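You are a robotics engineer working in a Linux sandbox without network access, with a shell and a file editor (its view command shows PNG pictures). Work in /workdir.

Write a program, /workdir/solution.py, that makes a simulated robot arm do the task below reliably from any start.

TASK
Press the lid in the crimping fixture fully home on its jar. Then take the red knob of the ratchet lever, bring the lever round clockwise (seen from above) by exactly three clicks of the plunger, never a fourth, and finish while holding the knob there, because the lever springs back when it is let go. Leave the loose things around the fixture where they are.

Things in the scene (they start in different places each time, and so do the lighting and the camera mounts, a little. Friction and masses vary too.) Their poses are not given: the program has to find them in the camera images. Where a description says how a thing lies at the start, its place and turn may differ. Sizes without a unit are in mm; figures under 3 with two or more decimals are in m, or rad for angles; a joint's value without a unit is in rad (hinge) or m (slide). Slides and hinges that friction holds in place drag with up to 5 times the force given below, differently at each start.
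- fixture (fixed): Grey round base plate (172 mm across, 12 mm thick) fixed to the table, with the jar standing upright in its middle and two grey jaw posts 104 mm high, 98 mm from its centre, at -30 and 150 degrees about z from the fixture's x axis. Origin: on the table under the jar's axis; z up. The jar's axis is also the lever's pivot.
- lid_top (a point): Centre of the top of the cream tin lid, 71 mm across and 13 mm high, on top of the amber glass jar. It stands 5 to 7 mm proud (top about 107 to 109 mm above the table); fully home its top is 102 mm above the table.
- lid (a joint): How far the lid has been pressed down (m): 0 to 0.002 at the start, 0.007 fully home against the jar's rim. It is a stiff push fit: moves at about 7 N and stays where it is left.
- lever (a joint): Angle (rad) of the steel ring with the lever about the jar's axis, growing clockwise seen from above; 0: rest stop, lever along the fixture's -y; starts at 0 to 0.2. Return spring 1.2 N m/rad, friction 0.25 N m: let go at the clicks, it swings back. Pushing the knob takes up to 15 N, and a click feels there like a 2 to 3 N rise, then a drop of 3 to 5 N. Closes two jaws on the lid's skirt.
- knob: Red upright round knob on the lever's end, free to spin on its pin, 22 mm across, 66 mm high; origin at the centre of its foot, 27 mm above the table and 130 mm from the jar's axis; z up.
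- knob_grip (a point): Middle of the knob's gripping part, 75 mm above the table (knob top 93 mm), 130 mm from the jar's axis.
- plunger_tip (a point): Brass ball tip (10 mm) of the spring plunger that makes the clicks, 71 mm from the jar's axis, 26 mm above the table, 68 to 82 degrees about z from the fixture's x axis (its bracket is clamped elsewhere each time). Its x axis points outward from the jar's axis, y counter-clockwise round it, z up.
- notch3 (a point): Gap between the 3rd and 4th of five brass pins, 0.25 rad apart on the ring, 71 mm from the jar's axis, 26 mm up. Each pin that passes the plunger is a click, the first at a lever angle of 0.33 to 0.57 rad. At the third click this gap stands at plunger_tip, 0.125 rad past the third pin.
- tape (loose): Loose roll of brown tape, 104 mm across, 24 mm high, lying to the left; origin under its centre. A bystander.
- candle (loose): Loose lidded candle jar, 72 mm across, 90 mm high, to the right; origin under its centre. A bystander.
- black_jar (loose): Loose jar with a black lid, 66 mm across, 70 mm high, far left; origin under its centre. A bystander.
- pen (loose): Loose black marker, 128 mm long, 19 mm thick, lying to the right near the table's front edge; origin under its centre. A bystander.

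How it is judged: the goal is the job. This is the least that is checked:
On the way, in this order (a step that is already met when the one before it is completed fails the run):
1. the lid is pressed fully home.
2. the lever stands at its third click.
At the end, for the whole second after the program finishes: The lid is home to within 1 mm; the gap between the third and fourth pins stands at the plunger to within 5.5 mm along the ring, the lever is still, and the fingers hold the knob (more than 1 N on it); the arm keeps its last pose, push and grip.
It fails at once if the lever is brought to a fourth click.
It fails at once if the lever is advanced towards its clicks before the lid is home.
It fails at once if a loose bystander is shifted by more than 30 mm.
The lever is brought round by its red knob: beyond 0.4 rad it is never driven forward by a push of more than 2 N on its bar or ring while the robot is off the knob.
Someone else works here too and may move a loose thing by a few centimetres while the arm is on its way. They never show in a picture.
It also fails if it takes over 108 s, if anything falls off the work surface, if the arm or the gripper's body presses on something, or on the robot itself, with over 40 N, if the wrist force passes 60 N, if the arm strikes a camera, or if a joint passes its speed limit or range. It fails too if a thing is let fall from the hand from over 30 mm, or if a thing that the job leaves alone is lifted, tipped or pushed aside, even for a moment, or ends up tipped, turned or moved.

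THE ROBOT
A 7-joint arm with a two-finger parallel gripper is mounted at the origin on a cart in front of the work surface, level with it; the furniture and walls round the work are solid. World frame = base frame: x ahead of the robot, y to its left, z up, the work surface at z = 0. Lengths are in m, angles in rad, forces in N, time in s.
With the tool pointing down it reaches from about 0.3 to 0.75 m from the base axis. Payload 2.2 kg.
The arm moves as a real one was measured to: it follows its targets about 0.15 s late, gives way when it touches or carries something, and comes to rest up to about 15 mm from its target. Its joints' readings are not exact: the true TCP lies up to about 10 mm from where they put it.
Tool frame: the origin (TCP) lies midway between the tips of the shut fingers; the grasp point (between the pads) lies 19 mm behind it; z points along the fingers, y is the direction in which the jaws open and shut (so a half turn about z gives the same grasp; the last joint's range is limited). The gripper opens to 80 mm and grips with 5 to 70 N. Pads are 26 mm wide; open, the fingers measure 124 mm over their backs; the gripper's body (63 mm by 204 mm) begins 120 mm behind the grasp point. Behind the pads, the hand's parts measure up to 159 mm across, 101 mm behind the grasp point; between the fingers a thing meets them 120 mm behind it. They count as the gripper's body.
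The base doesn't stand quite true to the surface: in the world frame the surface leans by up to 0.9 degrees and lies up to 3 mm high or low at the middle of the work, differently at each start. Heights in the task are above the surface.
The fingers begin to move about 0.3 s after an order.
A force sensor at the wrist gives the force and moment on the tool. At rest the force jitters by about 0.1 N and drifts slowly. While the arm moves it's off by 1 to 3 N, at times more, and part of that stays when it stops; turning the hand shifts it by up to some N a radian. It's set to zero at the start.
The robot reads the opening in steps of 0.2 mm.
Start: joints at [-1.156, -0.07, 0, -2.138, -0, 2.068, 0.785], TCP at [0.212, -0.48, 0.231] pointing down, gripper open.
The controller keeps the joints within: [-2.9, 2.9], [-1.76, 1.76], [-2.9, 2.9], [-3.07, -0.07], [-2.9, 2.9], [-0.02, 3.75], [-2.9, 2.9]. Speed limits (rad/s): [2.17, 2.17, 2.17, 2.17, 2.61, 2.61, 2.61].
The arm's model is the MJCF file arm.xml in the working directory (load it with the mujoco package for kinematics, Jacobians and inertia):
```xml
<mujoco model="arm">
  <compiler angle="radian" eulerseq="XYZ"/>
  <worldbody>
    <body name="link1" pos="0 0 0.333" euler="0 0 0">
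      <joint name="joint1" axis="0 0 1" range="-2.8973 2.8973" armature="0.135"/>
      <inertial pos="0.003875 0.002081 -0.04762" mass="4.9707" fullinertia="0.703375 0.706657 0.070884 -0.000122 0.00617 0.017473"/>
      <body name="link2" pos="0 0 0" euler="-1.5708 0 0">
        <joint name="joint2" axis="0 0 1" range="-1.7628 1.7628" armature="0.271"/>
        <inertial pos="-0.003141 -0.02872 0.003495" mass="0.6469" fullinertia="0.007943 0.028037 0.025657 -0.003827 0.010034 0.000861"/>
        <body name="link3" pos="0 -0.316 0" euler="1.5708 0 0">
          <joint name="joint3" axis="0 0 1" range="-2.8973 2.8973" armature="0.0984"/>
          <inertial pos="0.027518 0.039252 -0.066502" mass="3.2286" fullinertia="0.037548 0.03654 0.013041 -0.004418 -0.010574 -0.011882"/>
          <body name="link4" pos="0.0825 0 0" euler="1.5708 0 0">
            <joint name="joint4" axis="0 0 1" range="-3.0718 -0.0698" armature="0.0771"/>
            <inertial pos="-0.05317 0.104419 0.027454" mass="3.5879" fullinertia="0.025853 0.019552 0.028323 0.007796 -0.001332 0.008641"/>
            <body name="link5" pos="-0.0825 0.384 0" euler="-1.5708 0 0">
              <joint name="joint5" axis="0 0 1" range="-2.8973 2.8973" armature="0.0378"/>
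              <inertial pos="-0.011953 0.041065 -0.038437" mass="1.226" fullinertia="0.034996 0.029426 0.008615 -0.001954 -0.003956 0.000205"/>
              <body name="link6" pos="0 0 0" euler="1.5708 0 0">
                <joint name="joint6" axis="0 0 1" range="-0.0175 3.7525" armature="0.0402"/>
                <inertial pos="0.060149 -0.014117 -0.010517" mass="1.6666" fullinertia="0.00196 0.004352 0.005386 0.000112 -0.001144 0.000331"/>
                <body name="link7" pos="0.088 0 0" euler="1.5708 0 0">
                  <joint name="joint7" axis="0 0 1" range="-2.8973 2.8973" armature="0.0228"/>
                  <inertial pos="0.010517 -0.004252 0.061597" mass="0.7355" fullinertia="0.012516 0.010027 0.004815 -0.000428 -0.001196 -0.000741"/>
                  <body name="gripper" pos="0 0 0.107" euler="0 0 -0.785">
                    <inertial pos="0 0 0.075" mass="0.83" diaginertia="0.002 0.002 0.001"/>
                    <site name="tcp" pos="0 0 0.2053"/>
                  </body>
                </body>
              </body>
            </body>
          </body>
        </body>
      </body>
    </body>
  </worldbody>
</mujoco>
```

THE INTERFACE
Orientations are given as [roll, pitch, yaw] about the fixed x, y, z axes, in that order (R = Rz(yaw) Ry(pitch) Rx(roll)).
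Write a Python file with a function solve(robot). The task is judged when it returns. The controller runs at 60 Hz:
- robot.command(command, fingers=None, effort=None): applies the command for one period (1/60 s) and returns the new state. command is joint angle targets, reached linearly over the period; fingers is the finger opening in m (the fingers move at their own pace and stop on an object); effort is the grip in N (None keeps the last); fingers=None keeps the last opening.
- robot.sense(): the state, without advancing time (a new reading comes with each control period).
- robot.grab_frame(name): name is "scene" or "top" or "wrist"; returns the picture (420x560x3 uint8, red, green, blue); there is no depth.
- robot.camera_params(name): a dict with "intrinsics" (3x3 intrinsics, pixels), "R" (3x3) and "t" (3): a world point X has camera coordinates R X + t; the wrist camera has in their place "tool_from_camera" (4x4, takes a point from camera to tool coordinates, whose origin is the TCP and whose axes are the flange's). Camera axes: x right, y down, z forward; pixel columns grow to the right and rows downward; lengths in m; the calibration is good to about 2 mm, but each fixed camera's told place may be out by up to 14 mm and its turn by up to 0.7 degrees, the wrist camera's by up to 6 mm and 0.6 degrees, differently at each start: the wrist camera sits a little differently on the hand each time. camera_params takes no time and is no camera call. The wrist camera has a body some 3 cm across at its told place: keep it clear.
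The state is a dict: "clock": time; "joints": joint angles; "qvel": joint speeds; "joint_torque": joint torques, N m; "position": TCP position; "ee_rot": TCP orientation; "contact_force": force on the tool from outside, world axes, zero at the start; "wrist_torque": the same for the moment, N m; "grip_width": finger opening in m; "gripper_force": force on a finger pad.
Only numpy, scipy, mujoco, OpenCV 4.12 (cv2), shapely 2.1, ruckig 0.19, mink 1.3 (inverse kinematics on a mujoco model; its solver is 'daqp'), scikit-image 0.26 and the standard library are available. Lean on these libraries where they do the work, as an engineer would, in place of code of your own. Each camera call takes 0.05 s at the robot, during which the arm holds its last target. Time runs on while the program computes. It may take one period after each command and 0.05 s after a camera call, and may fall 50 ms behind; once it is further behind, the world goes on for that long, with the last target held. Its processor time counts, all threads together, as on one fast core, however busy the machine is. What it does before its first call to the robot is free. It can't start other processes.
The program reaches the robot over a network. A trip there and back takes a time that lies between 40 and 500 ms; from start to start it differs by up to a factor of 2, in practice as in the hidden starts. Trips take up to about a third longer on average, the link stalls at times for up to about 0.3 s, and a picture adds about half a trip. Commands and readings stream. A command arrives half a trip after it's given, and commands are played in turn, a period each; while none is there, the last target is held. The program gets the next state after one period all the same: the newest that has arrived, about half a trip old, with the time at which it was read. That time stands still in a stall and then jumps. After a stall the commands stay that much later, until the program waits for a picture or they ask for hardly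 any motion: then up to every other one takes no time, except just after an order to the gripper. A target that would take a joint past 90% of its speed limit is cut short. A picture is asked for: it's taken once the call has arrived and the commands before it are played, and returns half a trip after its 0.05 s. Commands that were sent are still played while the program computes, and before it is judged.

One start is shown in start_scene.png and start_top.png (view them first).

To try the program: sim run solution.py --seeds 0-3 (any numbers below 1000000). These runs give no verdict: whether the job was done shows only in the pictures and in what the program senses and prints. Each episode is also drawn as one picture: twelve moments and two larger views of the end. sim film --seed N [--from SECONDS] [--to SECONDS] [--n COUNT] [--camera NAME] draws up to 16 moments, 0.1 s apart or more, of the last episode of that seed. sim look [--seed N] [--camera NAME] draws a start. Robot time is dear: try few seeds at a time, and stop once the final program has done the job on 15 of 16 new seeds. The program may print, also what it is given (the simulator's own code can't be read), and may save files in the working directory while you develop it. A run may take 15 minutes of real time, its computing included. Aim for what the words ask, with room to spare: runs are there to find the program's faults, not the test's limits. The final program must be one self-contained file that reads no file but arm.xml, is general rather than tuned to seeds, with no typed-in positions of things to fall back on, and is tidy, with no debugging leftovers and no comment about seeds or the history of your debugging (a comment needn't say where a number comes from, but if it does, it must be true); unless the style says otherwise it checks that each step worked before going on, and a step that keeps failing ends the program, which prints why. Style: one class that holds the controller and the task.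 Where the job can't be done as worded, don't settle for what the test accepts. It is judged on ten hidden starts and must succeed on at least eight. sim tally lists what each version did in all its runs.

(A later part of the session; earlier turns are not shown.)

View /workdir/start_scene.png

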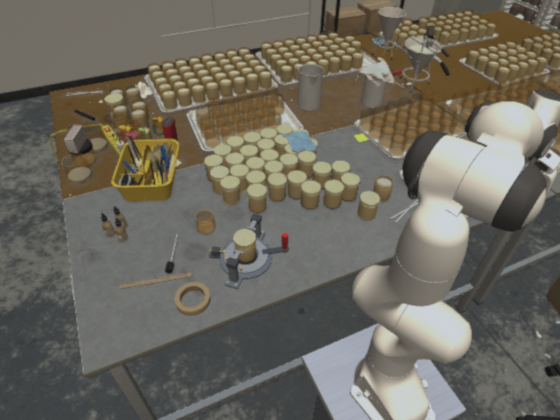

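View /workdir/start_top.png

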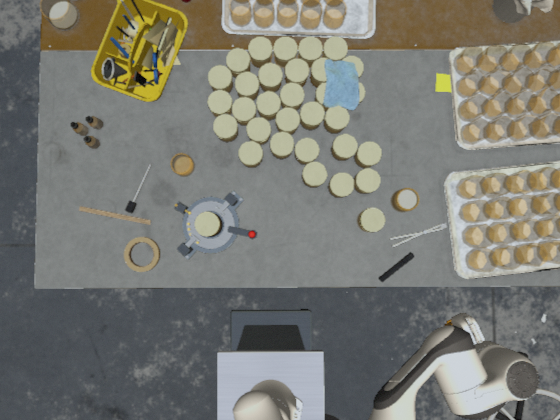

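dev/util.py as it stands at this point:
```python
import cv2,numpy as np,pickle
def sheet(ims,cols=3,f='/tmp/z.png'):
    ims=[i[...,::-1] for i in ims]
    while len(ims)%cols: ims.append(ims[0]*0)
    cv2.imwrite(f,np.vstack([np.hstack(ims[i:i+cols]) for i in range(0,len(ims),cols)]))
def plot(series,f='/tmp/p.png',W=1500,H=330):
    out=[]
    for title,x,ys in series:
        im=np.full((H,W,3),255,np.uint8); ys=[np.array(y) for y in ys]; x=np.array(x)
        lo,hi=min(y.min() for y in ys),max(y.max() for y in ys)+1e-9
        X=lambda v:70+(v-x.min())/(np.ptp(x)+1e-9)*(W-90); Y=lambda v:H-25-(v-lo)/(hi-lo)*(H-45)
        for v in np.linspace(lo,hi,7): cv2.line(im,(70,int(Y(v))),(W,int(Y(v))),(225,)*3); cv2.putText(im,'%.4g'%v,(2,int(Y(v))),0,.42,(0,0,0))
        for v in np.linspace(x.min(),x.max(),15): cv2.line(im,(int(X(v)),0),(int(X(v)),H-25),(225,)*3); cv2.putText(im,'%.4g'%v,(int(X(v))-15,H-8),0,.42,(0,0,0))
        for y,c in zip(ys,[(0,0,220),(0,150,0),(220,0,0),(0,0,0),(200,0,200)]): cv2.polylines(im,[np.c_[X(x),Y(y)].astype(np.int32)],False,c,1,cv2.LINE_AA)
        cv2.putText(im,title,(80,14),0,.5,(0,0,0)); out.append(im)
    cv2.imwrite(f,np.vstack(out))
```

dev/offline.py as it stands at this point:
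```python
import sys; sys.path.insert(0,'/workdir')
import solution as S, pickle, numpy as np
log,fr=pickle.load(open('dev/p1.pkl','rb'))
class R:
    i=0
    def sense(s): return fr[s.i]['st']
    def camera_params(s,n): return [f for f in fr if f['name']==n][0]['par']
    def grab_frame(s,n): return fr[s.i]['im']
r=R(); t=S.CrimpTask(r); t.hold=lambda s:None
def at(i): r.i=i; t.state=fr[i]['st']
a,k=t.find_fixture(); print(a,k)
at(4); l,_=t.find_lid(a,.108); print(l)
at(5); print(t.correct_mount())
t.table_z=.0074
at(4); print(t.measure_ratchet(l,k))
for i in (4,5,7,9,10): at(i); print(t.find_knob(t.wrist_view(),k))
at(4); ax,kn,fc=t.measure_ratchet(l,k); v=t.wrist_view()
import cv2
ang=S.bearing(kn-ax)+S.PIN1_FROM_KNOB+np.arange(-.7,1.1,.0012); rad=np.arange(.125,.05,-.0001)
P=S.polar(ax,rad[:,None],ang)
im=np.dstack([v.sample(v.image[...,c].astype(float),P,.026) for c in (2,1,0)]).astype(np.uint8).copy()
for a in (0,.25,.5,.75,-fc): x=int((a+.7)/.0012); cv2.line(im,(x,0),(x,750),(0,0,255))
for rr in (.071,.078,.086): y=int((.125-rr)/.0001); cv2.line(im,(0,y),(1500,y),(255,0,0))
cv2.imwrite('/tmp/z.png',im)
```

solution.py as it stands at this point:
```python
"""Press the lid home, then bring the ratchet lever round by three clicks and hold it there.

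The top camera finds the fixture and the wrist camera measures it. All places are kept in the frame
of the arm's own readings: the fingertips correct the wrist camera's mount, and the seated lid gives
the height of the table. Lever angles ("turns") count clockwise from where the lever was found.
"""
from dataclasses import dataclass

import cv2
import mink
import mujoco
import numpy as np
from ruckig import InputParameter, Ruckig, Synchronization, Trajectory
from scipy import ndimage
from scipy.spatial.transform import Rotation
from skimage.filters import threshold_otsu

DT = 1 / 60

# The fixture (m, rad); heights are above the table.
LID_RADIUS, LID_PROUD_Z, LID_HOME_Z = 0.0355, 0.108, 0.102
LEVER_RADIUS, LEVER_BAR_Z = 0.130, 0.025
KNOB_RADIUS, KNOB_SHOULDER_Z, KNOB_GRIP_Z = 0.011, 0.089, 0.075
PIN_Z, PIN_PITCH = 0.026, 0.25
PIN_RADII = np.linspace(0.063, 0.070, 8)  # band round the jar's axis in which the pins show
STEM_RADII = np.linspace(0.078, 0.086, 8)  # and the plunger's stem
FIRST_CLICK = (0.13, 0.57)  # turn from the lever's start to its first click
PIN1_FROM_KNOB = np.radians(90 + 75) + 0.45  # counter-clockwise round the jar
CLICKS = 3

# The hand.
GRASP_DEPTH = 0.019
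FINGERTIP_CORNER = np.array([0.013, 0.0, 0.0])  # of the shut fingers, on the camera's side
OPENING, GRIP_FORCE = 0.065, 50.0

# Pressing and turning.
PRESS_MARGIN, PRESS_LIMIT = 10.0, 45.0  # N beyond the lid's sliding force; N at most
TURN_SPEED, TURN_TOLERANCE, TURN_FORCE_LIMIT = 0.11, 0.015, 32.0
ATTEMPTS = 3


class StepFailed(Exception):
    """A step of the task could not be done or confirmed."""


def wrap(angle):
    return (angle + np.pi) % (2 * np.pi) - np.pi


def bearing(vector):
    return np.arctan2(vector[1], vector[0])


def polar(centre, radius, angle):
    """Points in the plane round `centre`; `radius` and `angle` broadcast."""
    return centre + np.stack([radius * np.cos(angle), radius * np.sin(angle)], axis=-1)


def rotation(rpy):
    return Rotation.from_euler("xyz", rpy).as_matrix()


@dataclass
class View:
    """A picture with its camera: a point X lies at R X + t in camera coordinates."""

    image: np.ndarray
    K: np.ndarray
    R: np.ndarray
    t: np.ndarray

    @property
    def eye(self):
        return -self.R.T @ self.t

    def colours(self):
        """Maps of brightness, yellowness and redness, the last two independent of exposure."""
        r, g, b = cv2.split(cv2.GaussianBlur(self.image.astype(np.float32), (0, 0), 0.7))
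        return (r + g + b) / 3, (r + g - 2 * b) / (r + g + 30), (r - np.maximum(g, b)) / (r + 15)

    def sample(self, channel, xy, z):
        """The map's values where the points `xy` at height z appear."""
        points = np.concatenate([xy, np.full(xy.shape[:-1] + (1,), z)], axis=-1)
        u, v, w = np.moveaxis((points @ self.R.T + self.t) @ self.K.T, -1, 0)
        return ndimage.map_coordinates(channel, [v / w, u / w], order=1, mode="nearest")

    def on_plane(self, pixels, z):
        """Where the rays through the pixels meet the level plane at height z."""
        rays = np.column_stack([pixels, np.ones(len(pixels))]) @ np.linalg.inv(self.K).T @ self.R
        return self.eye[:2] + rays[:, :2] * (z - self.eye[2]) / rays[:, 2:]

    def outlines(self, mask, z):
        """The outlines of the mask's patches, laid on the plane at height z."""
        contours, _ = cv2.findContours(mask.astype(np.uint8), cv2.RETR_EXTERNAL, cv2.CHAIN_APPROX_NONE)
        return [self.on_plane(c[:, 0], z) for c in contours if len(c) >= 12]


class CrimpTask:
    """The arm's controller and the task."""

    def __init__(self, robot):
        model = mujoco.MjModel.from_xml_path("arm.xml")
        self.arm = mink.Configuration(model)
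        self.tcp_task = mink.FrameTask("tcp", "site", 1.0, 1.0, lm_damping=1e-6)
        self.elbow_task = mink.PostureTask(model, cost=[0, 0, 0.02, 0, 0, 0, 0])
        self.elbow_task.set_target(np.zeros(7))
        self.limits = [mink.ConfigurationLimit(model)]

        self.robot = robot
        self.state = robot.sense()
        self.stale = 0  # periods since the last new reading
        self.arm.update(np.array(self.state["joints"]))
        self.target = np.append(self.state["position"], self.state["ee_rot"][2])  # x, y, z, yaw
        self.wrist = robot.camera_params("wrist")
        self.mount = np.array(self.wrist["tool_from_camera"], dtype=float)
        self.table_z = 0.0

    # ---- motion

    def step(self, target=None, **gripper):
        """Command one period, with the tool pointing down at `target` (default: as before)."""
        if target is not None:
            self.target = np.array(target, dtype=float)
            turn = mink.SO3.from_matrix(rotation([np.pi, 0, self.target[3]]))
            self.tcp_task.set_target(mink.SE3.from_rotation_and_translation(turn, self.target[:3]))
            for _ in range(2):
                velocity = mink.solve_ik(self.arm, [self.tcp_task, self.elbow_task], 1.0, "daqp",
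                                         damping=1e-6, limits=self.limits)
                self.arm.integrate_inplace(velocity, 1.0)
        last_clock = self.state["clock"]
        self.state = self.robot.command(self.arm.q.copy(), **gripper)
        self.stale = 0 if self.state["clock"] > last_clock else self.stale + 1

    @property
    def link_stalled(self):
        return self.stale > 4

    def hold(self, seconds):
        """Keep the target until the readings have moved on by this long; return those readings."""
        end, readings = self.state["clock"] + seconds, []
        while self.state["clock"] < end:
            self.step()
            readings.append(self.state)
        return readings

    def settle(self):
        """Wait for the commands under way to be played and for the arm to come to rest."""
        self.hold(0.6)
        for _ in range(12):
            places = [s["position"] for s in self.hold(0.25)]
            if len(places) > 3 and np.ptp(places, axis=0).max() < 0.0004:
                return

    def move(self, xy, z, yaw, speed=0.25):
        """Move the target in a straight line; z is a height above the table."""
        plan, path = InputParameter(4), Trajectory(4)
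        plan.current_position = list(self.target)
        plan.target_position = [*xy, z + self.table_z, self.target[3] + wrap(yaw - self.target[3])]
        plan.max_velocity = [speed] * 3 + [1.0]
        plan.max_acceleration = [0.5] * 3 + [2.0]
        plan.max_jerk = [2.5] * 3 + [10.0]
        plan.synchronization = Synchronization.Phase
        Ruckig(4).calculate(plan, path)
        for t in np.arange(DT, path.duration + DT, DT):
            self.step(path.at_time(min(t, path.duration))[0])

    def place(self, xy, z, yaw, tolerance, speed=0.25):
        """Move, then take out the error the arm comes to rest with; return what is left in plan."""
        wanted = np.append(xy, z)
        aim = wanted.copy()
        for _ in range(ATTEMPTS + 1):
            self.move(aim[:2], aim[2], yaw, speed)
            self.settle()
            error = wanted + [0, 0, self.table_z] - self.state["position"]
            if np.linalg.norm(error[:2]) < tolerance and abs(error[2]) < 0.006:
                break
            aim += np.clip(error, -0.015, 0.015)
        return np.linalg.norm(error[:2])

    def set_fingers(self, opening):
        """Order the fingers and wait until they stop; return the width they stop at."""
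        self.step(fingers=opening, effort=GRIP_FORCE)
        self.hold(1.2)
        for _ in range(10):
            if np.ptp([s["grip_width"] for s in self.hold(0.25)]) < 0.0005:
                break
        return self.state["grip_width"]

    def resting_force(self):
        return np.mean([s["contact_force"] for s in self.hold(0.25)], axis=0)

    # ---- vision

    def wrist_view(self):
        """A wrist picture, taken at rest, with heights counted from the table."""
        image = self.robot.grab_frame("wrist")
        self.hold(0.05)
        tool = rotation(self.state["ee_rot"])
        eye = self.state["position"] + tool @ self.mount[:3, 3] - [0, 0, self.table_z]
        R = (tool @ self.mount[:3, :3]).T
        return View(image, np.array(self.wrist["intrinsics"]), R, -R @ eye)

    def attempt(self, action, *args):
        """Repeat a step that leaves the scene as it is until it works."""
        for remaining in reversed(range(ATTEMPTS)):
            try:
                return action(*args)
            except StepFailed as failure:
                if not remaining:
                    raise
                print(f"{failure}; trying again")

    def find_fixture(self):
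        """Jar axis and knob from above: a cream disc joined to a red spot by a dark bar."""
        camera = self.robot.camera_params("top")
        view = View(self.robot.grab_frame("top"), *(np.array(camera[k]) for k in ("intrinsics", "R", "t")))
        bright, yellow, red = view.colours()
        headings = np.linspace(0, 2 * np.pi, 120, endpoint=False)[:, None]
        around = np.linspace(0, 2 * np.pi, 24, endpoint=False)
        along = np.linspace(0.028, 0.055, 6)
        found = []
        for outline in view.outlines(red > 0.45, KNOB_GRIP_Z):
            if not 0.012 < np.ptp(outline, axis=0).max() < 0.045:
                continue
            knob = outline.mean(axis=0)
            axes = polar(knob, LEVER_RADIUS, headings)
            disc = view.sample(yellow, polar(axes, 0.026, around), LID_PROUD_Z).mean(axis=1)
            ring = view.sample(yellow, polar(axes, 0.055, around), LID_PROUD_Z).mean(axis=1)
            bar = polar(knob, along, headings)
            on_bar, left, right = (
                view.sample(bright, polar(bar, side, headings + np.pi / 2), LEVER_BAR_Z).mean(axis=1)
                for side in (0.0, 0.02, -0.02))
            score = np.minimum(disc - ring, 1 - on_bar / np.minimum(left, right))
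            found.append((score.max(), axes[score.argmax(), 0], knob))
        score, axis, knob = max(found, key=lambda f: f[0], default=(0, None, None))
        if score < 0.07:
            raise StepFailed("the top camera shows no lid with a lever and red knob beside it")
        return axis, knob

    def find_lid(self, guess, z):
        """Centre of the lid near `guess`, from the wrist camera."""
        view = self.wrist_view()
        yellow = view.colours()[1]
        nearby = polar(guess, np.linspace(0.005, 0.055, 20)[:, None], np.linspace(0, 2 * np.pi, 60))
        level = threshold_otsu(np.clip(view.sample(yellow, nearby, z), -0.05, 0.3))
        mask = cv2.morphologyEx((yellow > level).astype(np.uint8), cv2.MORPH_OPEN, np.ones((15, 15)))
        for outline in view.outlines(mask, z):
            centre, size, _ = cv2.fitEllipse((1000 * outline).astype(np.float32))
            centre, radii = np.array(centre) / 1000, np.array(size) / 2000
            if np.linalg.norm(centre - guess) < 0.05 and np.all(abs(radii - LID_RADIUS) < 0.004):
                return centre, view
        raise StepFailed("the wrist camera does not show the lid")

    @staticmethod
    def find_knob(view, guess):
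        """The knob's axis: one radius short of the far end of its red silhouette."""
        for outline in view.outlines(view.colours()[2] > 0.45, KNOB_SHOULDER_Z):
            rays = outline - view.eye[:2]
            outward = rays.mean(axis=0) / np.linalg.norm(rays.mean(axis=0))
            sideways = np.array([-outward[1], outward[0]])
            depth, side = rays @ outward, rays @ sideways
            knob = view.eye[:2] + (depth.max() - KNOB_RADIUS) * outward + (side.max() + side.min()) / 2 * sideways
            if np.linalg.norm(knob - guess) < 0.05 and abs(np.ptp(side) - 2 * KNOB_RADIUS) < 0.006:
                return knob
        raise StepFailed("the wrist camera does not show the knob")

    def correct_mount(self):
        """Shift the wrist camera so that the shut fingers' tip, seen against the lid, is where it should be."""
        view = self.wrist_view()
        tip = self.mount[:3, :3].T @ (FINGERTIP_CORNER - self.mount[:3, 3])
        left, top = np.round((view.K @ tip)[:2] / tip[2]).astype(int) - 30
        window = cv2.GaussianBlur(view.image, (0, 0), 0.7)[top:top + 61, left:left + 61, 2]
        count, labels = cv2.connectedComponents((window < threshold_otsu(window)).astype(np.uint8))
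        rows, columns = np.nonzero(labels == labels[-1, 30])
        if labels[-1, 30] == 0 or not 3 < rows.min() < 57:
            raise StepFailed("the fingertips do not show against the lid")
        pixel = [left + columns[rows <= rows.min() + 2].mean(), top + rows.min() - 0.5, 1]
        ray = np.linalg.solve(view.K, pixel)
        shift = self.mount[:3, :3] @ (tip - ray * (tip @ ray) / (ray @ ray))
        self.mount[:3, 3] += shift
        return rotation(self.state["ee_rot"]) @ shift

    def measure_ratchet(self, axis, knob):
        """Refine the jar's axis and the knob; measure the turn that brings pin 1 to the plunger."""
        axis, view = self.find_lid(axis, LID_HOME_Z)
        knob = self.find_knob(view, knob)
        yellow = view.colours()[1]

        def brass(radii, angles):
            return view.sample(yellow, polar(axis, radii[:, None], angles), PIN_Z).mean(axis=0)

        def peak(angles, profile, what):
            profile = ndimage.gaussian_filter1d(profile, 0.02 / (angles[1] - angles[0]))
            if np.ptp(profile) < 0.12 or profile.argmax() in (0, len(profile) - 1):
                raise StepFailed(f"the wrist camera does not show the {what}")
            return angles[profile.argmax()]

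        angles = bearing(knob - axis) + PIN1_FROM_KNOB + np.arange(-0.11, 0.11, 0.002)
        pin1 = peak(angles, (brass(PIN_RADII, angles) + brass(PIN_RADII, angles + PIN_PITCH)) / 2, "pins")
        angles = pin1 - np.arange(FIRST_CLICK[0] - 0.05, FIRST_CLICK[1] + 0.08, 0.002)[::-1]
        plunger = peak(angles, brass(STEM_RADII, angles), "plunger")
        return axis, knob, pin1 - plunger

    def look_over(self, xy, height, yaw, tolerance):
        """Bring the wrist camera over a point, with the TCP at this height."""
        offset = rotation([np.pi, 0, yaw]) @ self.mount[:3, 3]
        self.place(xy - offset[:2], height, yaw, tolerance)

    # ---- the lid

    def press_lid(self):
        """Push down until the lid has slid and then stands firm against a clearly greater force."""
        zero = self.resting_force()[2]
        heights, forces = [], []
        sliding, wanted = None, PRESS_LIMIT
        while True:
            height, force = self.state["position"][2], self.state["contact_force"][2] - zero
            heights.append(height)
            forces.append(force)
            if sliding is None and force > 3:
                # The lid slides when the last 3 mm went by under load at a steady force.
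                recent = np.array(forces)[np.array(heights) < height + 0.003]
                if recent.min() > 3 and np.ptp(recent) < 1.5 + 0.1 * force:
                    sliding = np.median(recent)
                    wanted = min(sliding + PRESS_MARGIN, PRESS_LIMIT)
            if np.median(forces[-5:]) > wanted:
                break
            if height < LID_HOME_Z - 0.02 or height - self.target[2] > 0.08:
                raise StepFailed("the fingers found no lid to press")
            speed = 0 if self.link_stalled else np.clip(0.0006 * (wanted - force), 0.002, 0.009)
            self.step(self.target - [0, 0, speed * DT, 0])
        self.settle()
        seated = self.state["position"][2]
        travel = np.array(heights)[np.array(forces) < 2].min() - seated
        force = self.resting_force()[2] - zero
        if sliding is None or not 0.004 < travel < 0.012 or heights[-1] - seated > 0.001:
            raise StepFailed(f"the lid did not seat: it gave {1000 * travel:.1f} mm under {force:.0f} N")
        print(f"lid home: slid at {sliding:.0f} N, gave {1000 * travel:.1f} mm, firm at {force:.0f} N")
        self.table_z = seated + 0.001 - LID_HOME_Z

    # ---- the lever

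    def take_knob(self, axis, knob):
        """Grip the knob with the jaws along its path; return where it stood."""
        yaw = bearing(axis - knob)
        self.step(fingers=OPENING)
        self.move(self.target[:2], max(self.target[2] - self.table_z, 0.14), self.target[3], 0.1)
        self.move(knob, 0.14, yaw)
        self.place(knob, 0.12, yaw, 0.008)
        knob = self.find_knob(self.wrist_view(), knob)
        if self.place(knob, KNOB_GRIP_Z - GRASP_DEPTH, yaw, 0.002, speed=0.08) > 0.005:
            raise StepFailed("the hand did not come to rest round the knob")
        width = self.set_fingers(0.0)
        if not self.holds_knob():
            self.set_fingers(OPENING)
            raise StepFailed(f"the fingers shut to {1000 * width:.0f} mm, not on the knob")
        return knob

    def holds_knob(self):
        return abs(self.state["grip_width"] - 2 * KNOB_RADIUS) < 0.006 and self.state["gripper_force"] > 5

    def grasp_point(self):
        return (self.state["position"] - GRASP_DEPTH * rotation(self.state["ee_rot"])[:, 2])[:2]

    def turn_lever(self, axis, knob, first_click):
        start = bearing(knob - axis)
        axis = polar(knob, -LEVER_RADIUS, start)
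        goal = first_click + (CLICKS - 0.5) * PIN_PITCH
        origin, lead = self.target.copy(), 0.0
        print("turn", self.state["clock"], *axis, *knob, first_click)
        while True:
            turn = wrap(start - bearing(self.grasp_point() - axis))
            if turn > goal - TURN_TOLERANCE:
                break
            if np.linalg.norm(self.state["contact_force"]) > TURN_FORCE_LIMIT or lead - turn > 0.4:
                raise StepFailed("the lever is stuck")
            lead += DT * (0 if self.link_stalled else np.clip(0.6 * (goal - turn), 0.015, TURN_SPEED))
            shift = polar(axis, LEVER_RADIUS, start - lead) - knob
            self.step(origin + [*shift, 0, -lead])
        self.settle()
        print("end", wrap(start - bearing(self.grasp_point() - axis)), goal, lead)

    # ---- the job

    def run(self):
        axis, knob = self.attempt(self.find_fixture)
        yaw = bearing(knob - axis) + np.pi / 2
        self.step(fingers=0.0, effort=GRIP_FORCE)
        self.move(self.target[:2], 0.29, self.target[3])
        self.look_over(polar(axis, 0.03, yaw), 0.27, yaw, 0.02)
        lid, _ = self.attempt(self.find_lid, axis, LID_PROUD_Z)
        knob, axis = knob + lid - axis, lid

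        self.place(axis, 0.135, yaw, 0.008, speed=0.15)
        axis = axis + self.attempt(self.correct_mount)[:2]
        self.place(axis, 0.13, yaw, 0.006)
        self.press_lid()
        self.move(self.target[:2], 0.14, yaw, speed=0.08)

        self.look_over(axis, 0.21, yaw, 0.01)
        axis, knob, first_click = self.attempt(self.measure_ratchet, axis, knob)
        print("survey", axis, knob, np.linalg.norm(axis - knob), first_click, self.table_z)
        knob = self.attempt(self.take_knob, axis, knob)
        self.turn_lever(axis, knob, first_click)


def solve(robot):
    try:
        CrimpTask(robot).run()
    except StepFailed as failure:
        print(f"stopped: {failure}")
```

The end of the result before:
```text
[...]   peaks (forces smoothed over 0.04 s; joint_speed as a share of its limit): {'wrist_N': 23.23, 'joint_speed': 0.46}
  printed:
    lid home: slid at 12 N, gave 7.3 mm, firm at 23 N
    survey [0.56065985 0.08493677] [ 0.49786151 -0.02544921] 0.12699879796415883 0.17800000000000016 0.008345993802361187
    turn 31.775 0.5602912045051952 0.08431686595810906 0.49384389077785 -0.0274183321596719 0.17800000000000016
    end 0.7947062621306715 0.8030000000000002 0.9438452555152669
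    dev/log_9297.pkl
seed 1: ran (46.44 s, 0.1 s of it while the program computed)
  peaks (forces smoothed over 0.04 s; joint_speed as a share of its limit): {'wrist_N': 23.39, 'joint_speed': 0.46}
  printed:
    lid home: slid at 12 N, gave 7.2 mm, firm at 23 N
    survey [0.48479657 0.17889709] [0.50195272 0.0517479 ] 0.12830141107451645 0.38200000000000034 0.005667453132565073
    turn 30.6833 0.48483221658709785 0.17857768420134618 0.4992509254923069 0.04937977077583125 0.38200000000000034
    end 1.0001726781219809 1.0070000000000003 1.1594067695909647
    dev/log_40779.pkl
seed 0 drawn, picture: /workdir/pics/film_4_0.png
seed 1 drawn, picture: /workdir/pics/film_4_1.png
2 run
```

```bash
cd /workdir/dev; cat > an.py <<'E'
import sys; sys.path.insert(0,'/workdir')
from util import *; import solution as S
ser=[];ims=[]
for f,(t0,ax,ay,kx,ky,fc) in {'log_9297.pkl':(31.775,0.56029,0.084317,0.493844,-0.027418,.178),'log_40779.pkl':(30.683,0.484832,0.178578,0.499251,0.04938,.382)}.items():
    log,fr=pickle.load(open(f,'rb')); L=[l for l in log if l['clock']>t0-2]
    A=np.array([ax,ay]); st=S.bearing(np.array([kx,ky])-A)
    G=np.array([l['position']-.019*S.rotation(l['ee_rot'])[:,2] for l in L]); b=np.arctan2(G[:,1]-ay,G[:,0]-ax); th=S.wrap(st-b)
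    F=np.array([l['contact_force'] for l in L]); ft=-F[:,0]*np.sin(b)+F[:,1]*np.cos(b); frad=F[:,0]*np.cos(b)+F[:,1]*np.sin(b)
    t=[l['clock'] for l in L]
    ser+=[('F vs turn-first',th-fc,[ft,frad,F[:,2]]),('t: turn*10, ft, r',t,[th*10,ft,(np.linalg.norm(G[:,:2]-A,axis=1)-.13)*1000,(G[:,2]-G[0,2])*1000])]
    print(L[-1]['grip_width'],L[-1]['gripper_force'])
    z=lambda im,c:cv2.resize(im[c[1]-45:c[1]+45,c[0]-60:c[0]+60],(560,420),interpolation=cv2.INTER_CUBIC)
    for x in fr[-3:-1]:
        p=x['par'];c=p['intrinsics']@(p['R']@[ax,ay,.04]+p['t']); ims.append(z(x['im'],(c[:2]/c[2]).astype(int)))
    ims.append(fr[-1]['im'])
plot(ser); sheet(ims)
E
python an.py
```

View /tmp/p.png

View /tmp/z.png

View /workdir/pics/film_4_1.png

```text
0.018549 50.00023845721444
0.018549 49.9999832904723
```

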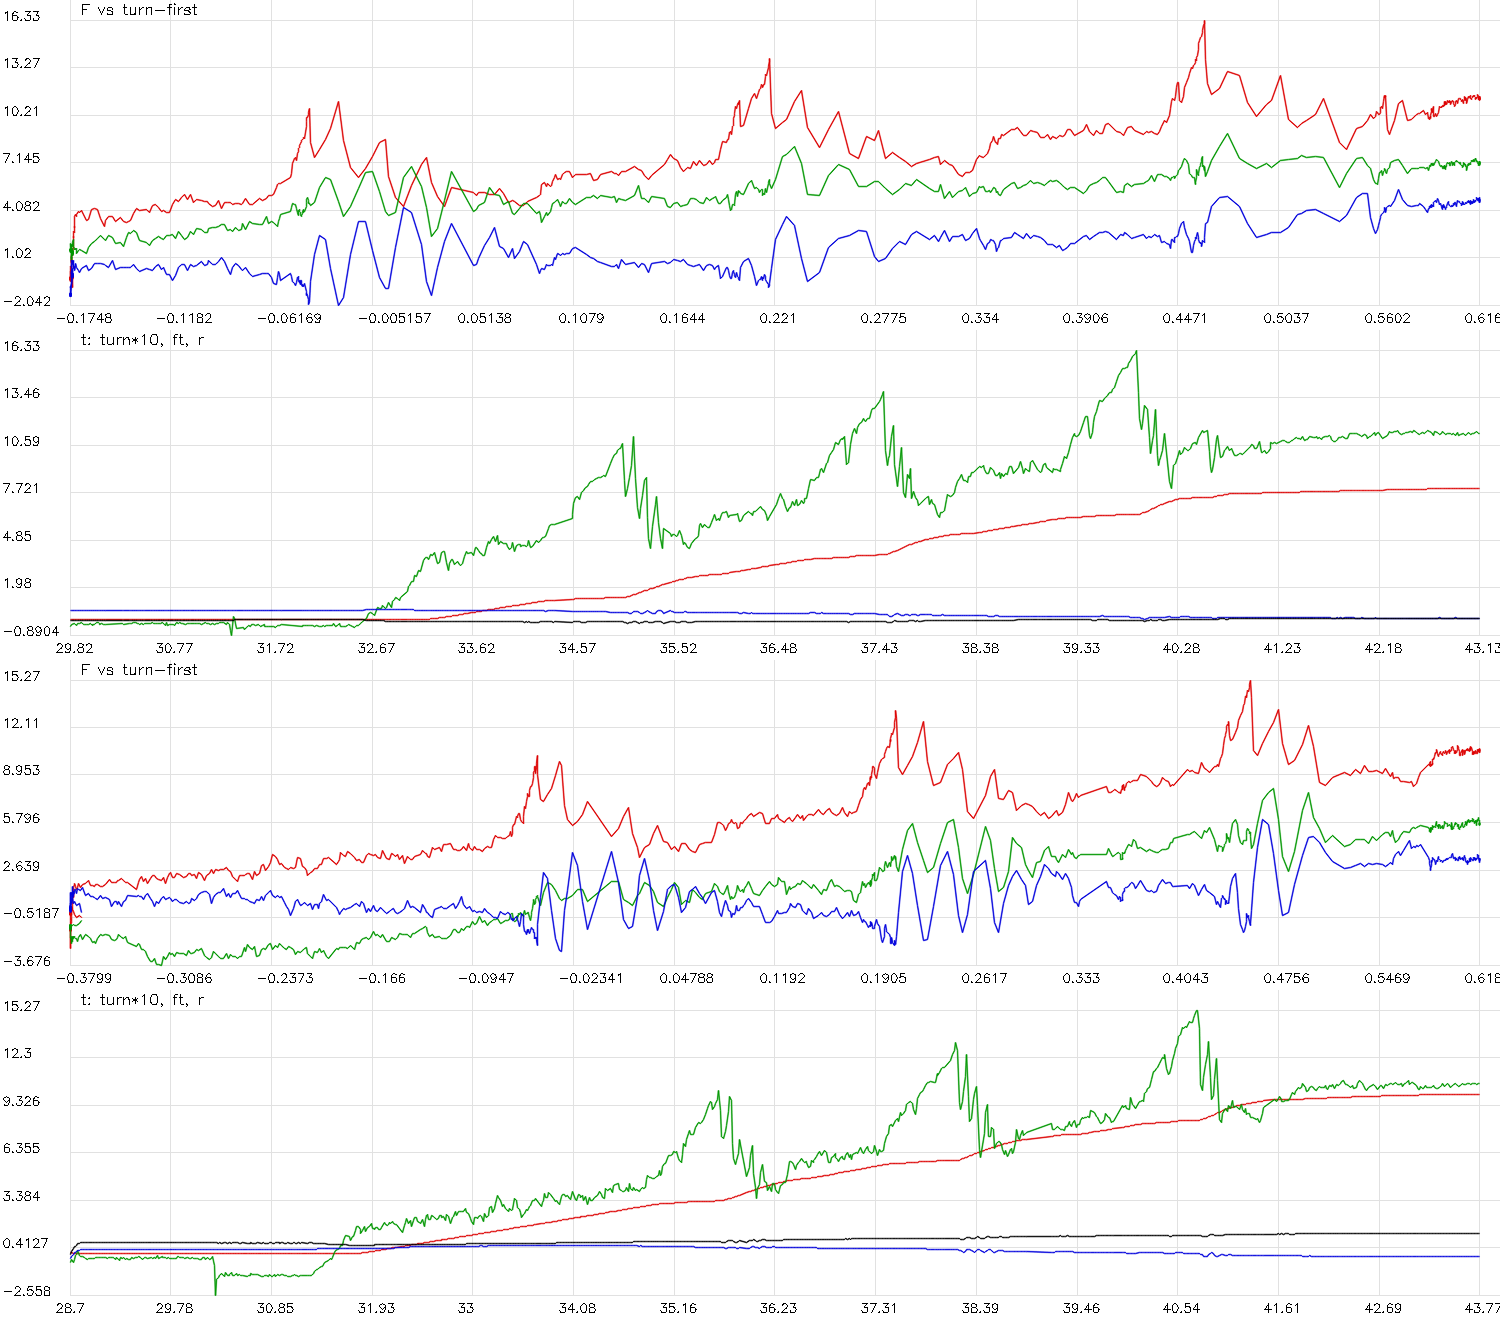

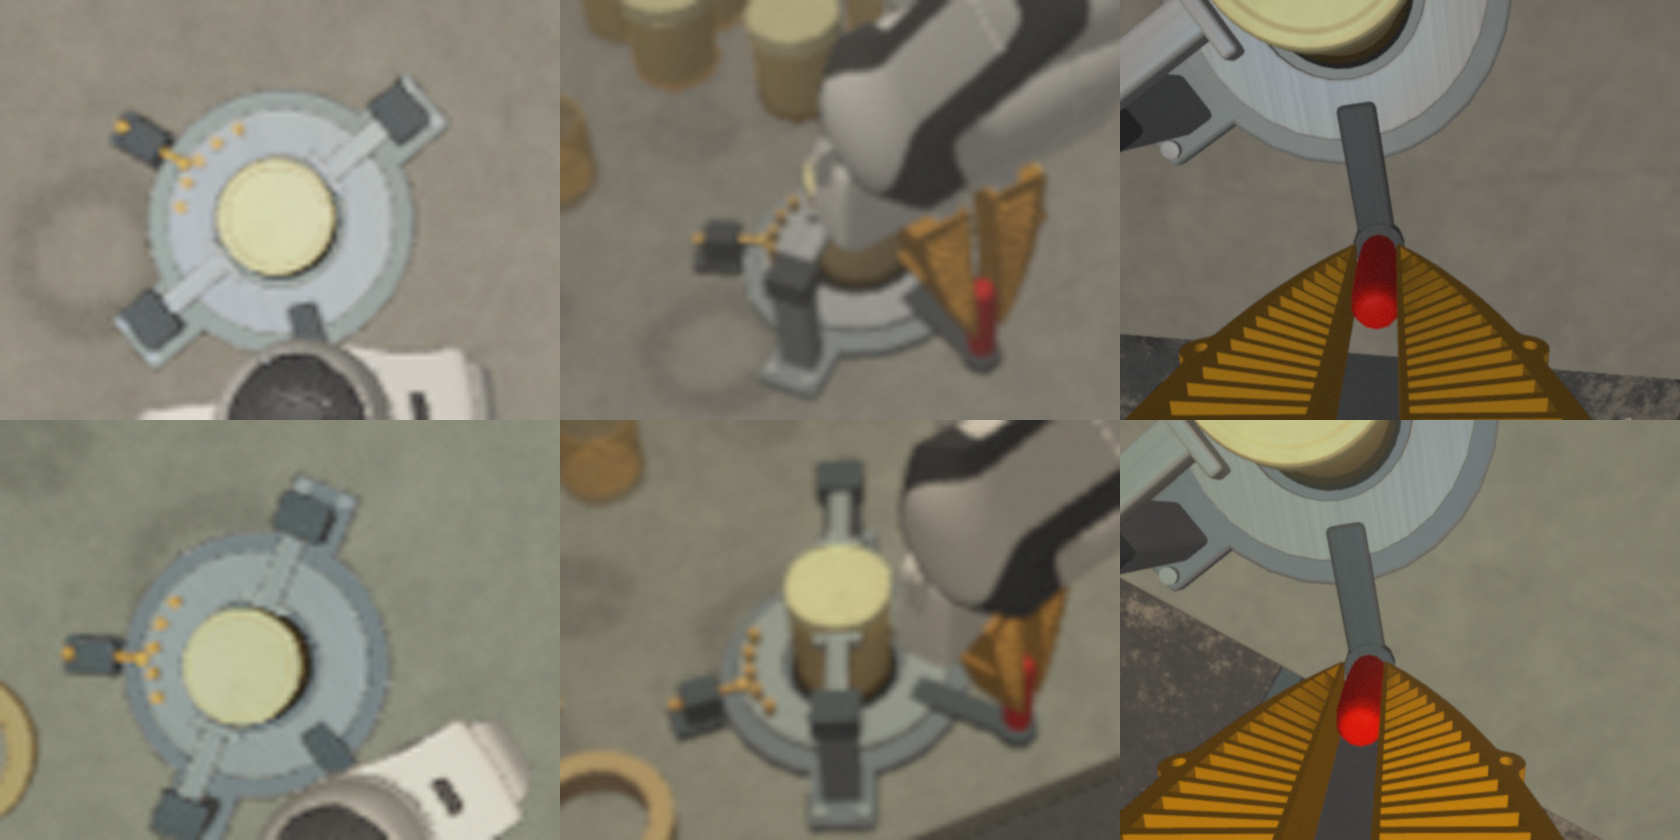

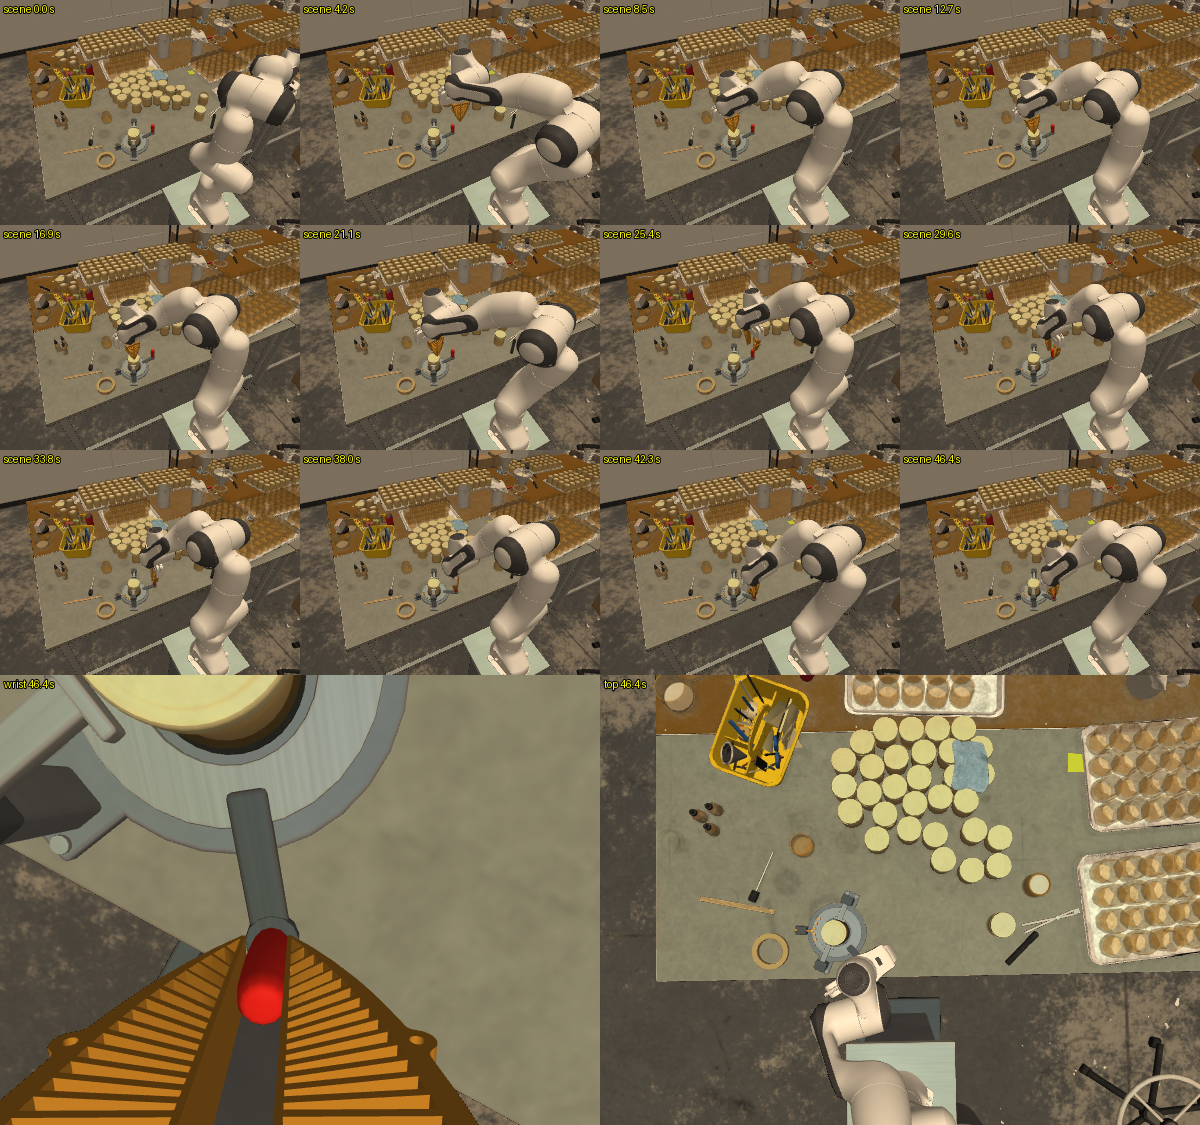

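```bash
cd /workdir; python - <<'E'
s=open('solution.py').read()
def rep(a,b):
    global s
    assert s.count(a)==1,a
    s=s.replace(a,b)
rep("from scipy import ndimage\n","from scipy import ndimage, signal\n")
rep("cv2.RETR_EXTERNAL","cv2.RETR_LIST")
rep("CLICKS = 3\n","PEAK_BEFORE_PIN = 0.05  # a click's force peaks this long a turn before the pin is at the plunger\nCLICKS = 3\n")
rep("""PRESS_MARGIN, PRESS_LIMIT = 10.0, 45.0  # N beyond the lid's sliding force; N at most
TURN_SPEED, TURN_TOLERANCE, TURN_FORCE_LIMIT = 0.11, 0.015, 32.0
""","""PRESS_MARGIN, PRESS_LIMIT = 10.0, 43.0  # N beyond the lid's sliding force; N at most
TURN_SPEED, TURN_TOLERANCE, TURN_FORCE_LIMIT = 0.11, 0.025, 35.0
BUMP_FORCE = 14.0  # rise in force that stops a free move
""")
rep("""        self.table_z = 0.0

""","""        self.table_z = 0.0
        self.pivot = self.rest_bearing = self.grip_target = None  # the lever, once it is held
        self.lead = 0.0  # the turn commanded; the lever lags it as the arm gives way
        self.felt = []  # (turn, resisting force) for each period

""")
rep("""        for t in np.arange(DT, path.duration + DT, DT):
            self.step(path.at_time(min(t, path.duration))[0])
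""","""        limit = self.force + BUMP_FORCE
        for t in np.arange(DT, path.duration + DT, DT):
            self.step(path.at_time(min(t, path.duration))[0])
            if self.force > limit:
                raise StepFailed("the hand met something on its way")
""")
rep("""    def hold(self, seconds):""","""    @property
    def force(self):
        return np.linalg.norm(self.state["contact_force"])

    def hold(self, seconds):""")
rep("""        yellow = view.colours()[1]
        nearby""","""        bright, yellow, _ = view.colours()
        nearby""")
rep("""        level = threshold_otsu(np.clip(view.sample(yellow, nearby, z), -0.05, 0.3))
        mask = cv2.morphologyEx((yellow > level).astype(np.uint8), cv2.MORPH_OPEN, np.ones((15, 15)))
""","""        tints = np.clip(view.sample(yellow, nearby, z), -0.05, 0.3)
        level = threshold_otsu(tints)
        lit = np.percentile(view.sample(bright, nearby, z)[tints >= level], 75)
        cream = (yellow > level) & (bright > 0.65 * lit)
        mask = cv2.morphologyEx(cream.astype(np.uint8), cv2.MORPH_OPEN,
                                cv2.getStructuringElement(cv2.MORPH_ELLIPSE, (15, 15)))
""")
rep("count, labels =","_, labels =")
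rep('''should be."""
        view''','''should be.

        Returns the shift in world axes, which also applies to places measured before it.
        """
        view''')
a=s.index("    def press_lid"); b=s.index("    # ---- the lever")
s=s[:a]+'''    def press_lid(self):
        """Push down until the lid has slid and then stands firm against a clearly greater force."""
        zero = self.resting_force()[2]
        heights, forces = [], []
        for margin in (PRESS_MARGIN, PRESS_LIMIT):
            wanted = PRESS_LIMIT
            while len(forces) < 5 or np.median(forces[-5:]) < wanted:
                height, force = self.state["position"][2], self.state["contact_force"][2] - zero
                heights.append(height)
                forces.append(force)
                if height < LID_HOME_Z - 0.02 or height - self.target[2] > 0.08:
                    raise StepFailed("the fingers found no lid to press")
                # The lid is sliding if the last 3 mm went by under a steady load.
                higher = np.flatnonzero(np.array(heights) > height + 0.003)
                recent = forces[higher[-1]:] if len(higher) else [0.0]
                if min(recent) > 4 and np.ptp(recent) < 1.5 + 0.1 * force:
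                    wanted = min(np.median(recent) + margin, PRESS_LIMIT)
                speed = 0 if self.link_stalled else np.clip(0.0006 * (wanted - force), 0.002, 0.009)
                self.step(self.target - [0, 0, speed * DT, 0])
            self.settle()
            force, seated = self.resting_force()[2] - zero, self.state["position"][2]
            travel = np.array(heights)[np.array(forces) < 2].min() - seated
            outcome = f"it gave {1000 * travel:.1f} mm and stands against {force:.0f} N"
            if 0.0048 < travel < 0.014 and heights[-1] - seated < 0.0007 and force > wanted - 3:
                print(f"lid home: {outcome}")
                self.table_z = seated - LID_HOME_Z
                return
        raise StepFailed(f"the lid did not seat: {outcome}")

'''+s[b:]
rep("2 * KNOB_RADIUS) < 0.006 and self.state","2 * KNOB_RADIUS) < 0.008 and self.state")
a=s.index("    def grasp_point"); b=s.index("    # ---- the job")
s=s[:a]+'''    def lever_turn(self):
        """How far the held lever has come round, by the arm's readings."""
        grasp = self.state["position"] - GRASP_DEPTH * rotation(self.state["ee_rot"])[:, 2]
        return wrap(self.rest_bearing - bearing(grasp[:2] - self.pivot))

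    def turn_to(self, goal):
        """Lead the knob along its arc, ever more slowly, until the lever is at `goal`."""
        sense = np.sign(goal - self.lever_turn())
        while True:
            turn = self.lever_turn()
            backward = polar(0, 1, self.rest_bearing - turn + np.pi / 2)
            self.felt.append((turn, self.state["contact_force"][:2] @ backward))
            if not self.holds_knob():
                raise StepFailed("the knob slipped from the fingers")
            if self.force > TURN_FORCE_LIMIT or abs(self.lead - turn) > 0.4:
                raise StepFailed(f"the lever is stuck after a turn of {turn:.2f} rad")
            left = sense * (goal - turn)
            if left < 0.007:
                break
            if not self.link_stalled:
                self.lead += sense * DT * np.clip(0.35 * left, 0.02, TURN_SPEED)
            shift = polar(0, LEVER_RADIUS, self.rest_bearing - self.lead) - polar(0, LEVER_RADIUS, self.rest_bearing)
            self.step(self.grip_target + [*shift, 0, -self.lead])
        self.settle()

    def clicks_felt(self):
        """The turns at which the resisting force rose to a peak and dropped again."""
        turns, forces = np.array(self.felt).T
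        peaks, _ = signal.find_peaks(ndimage.gaussian_filter1d(forces, 4), prominence=2.0)
        return turns[peaks]

    def crimp(self, axis, knob, first_click):
        """Turn to the gap the camera measured, confirm it by the clicks felt, and stay there."""
        self.rest_bearing = bearing(knob - axis)
        self.pivot = polar(knob, -LEVER_RADIUS, self.rest_bearing)
        self.grip_target = self.target.copy()
        pins = first_click + PIN_PITCH * np.arange(CLICKS)
        goal = pins[-1] + PIN_PITCH / 2
        self.turn_to(goal)

        clicks = self.clicks_felt() + PEAK_BEFORE_PIN
        offsets = [min(clicks - pin, key=abs, default=np.inf) for pin in pins]
        if np.abs(offsets).max() > 0.08:
            raise StepFailed(f"clicks were due at {pins.round(2)} rad but felt at {clicks.round(2)}; holding the knob")
        goal += np.mean(offsets) / 2  # sight and touch count alike
        for _ in range(ATTEMPTS):
            if abs(self.lever_turn() - goal) > TURN_TOLERANCE:
                self.turn_to(goal)
            before = self.lever_turn()
            self.hold(1.0)
            turn = self.lever_turn()
            if abs(turn - goal) < TURN_TOLERANCE and abs(turn - before) < 0.003 and self.holds_knob():
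                print(f"done: clicks due at {pins.round(3)} rad, felt at {clicks.round(3)}; "
                      f"holding the knob at {turn:.3f} rad for {goal:.3f}")
                return
        raise StepFailed(f"the lever does not rest at {goal:.2f} rad but at {turn:.2f}; holding the knob")

'''+s[b:]
rep('''        print("survey", axis, knob, np.linalg.norm(axis - knob), first_click, self.table_z)\n''','')
rep("self.turn_lever(axis","self.crimp(axis")
open('solution.py','w').write(s)
E
python dev/offline.py; for s in $(seq 100 129); do sim look --seed $s --camera top; done | tail -1
cat > dev/toptest.py <<'E'
import sys; sys.path[:0]=['/workdir','/workdir/dev']
import solution as S, pickle, numpy as np, cv2, time
from util import *
log,fr=pickle.load(open('dev/p1.pkl','rb'))
src=open('solution.py').read().replace("        if score < 0.07:","        print(np.round(sorted(f[0] for f in found)[::-1],2),end=' ')\n        if score < 0.07:"); G={'__name__':'solution'}; exec(src,G)
class R:
    def sense(s): return fr[0]['st']
    def camera_params(s,n): return [f for f in fr if f['name']==n][0]['par']
    def grab_frame(s,n): return s.im
r=R(); t=G['CrimpTask'](r); ims=[]; p=r.camera_params('top')
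for i in range(6,36):
    r.im=cv2.imread(f'pics/look_{i}.png')[...,::-1].copy(); a,k=t.find_fixture(); print(a.round(3),np.degrees(S.bearing(k-a)).round())
    for q,z in((a,.108),(k,.075)): c=p['intrinsics']@(p['R']@[*q,z]+p['t']); cv2.circle(r.im,(int(c[0]/c[2]+.5),int(c[1]/c[2]+.5)),2,(0,0,255),-1)
    ims.append(r.im[120:310,110:400])
sheet(ims,5)
E
python dev/toptest.py
```

View /tmp/z.png

```text
[0.55608543 0.08827318] [ 0.49108543 -0.02431012]
[0.55614624 0.08367695]
[ 0.00311139  0.00102039 -0.00106997]
(array([0.55935486, 0.08464021]), array([ 0.4966866 , -0.02646734]), np.float64(0.18000000000000016))
[ 0.4966866  -0.02646734]
[ 0.49648596 -0.02764972]
[ 0.49604347 -0.02771226]
[ 0.49352263 -0.02781926]
[ 0.49347575 -0.02727141]
picture: /workdir/pics/look_35.png
[0.17] [0.51  0.143] -114.0
[0.17] [0.602 0.104] -96.0
[0.15] [0.592 0.217] -102.0
[0.17 0.04] [0.606 0.052] -93.0
[0.16] [0.57  0.166] -117.0
[0.17] [0.53  0.093] -99.0
[0.19] [0.543 0.179] -99.0
[0.19] [0.59  0.101] -96.0
[0.19] [0.622 0.109] -111.0
[0.21] [0.512 0.143] -117.0
[0.18] [0.606 0.115] -105.0
[0.22] [ 0.498 -0.045] -93.0
[0.18 0.04] [0.497 0.183] -114.0
[0.18] [0.509 0.056] -105.0
[0.18] [0.585 0.041] -90.0
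[0.2] [0.598 0.114] -93.0
[0.17] [0.629 0.237] -93.0
[0.17] [0.506 0.122] -108.0
[0.18] [0.603 0.168] -114.0
[0.19] [0.608 0.152] -117.0
[0.18] [0.526 0.179] -99.0
[0.16] [0.551 0.109] -93.0
[0.17] [0.592 0.046] -114.0
[0.16] [0.563 0.127] -120.0
[0.18 0.06] [0.592 0.125] -96.0
[0.18] [0.564 0.212] -105.0
[0.18] [0.508 0.245] -84.0
[0.19] [0.503 0.083] -87.0
[0.18] [0.626 0.041] -102.0
[0.23] [0.549 0.054] -87.0
```

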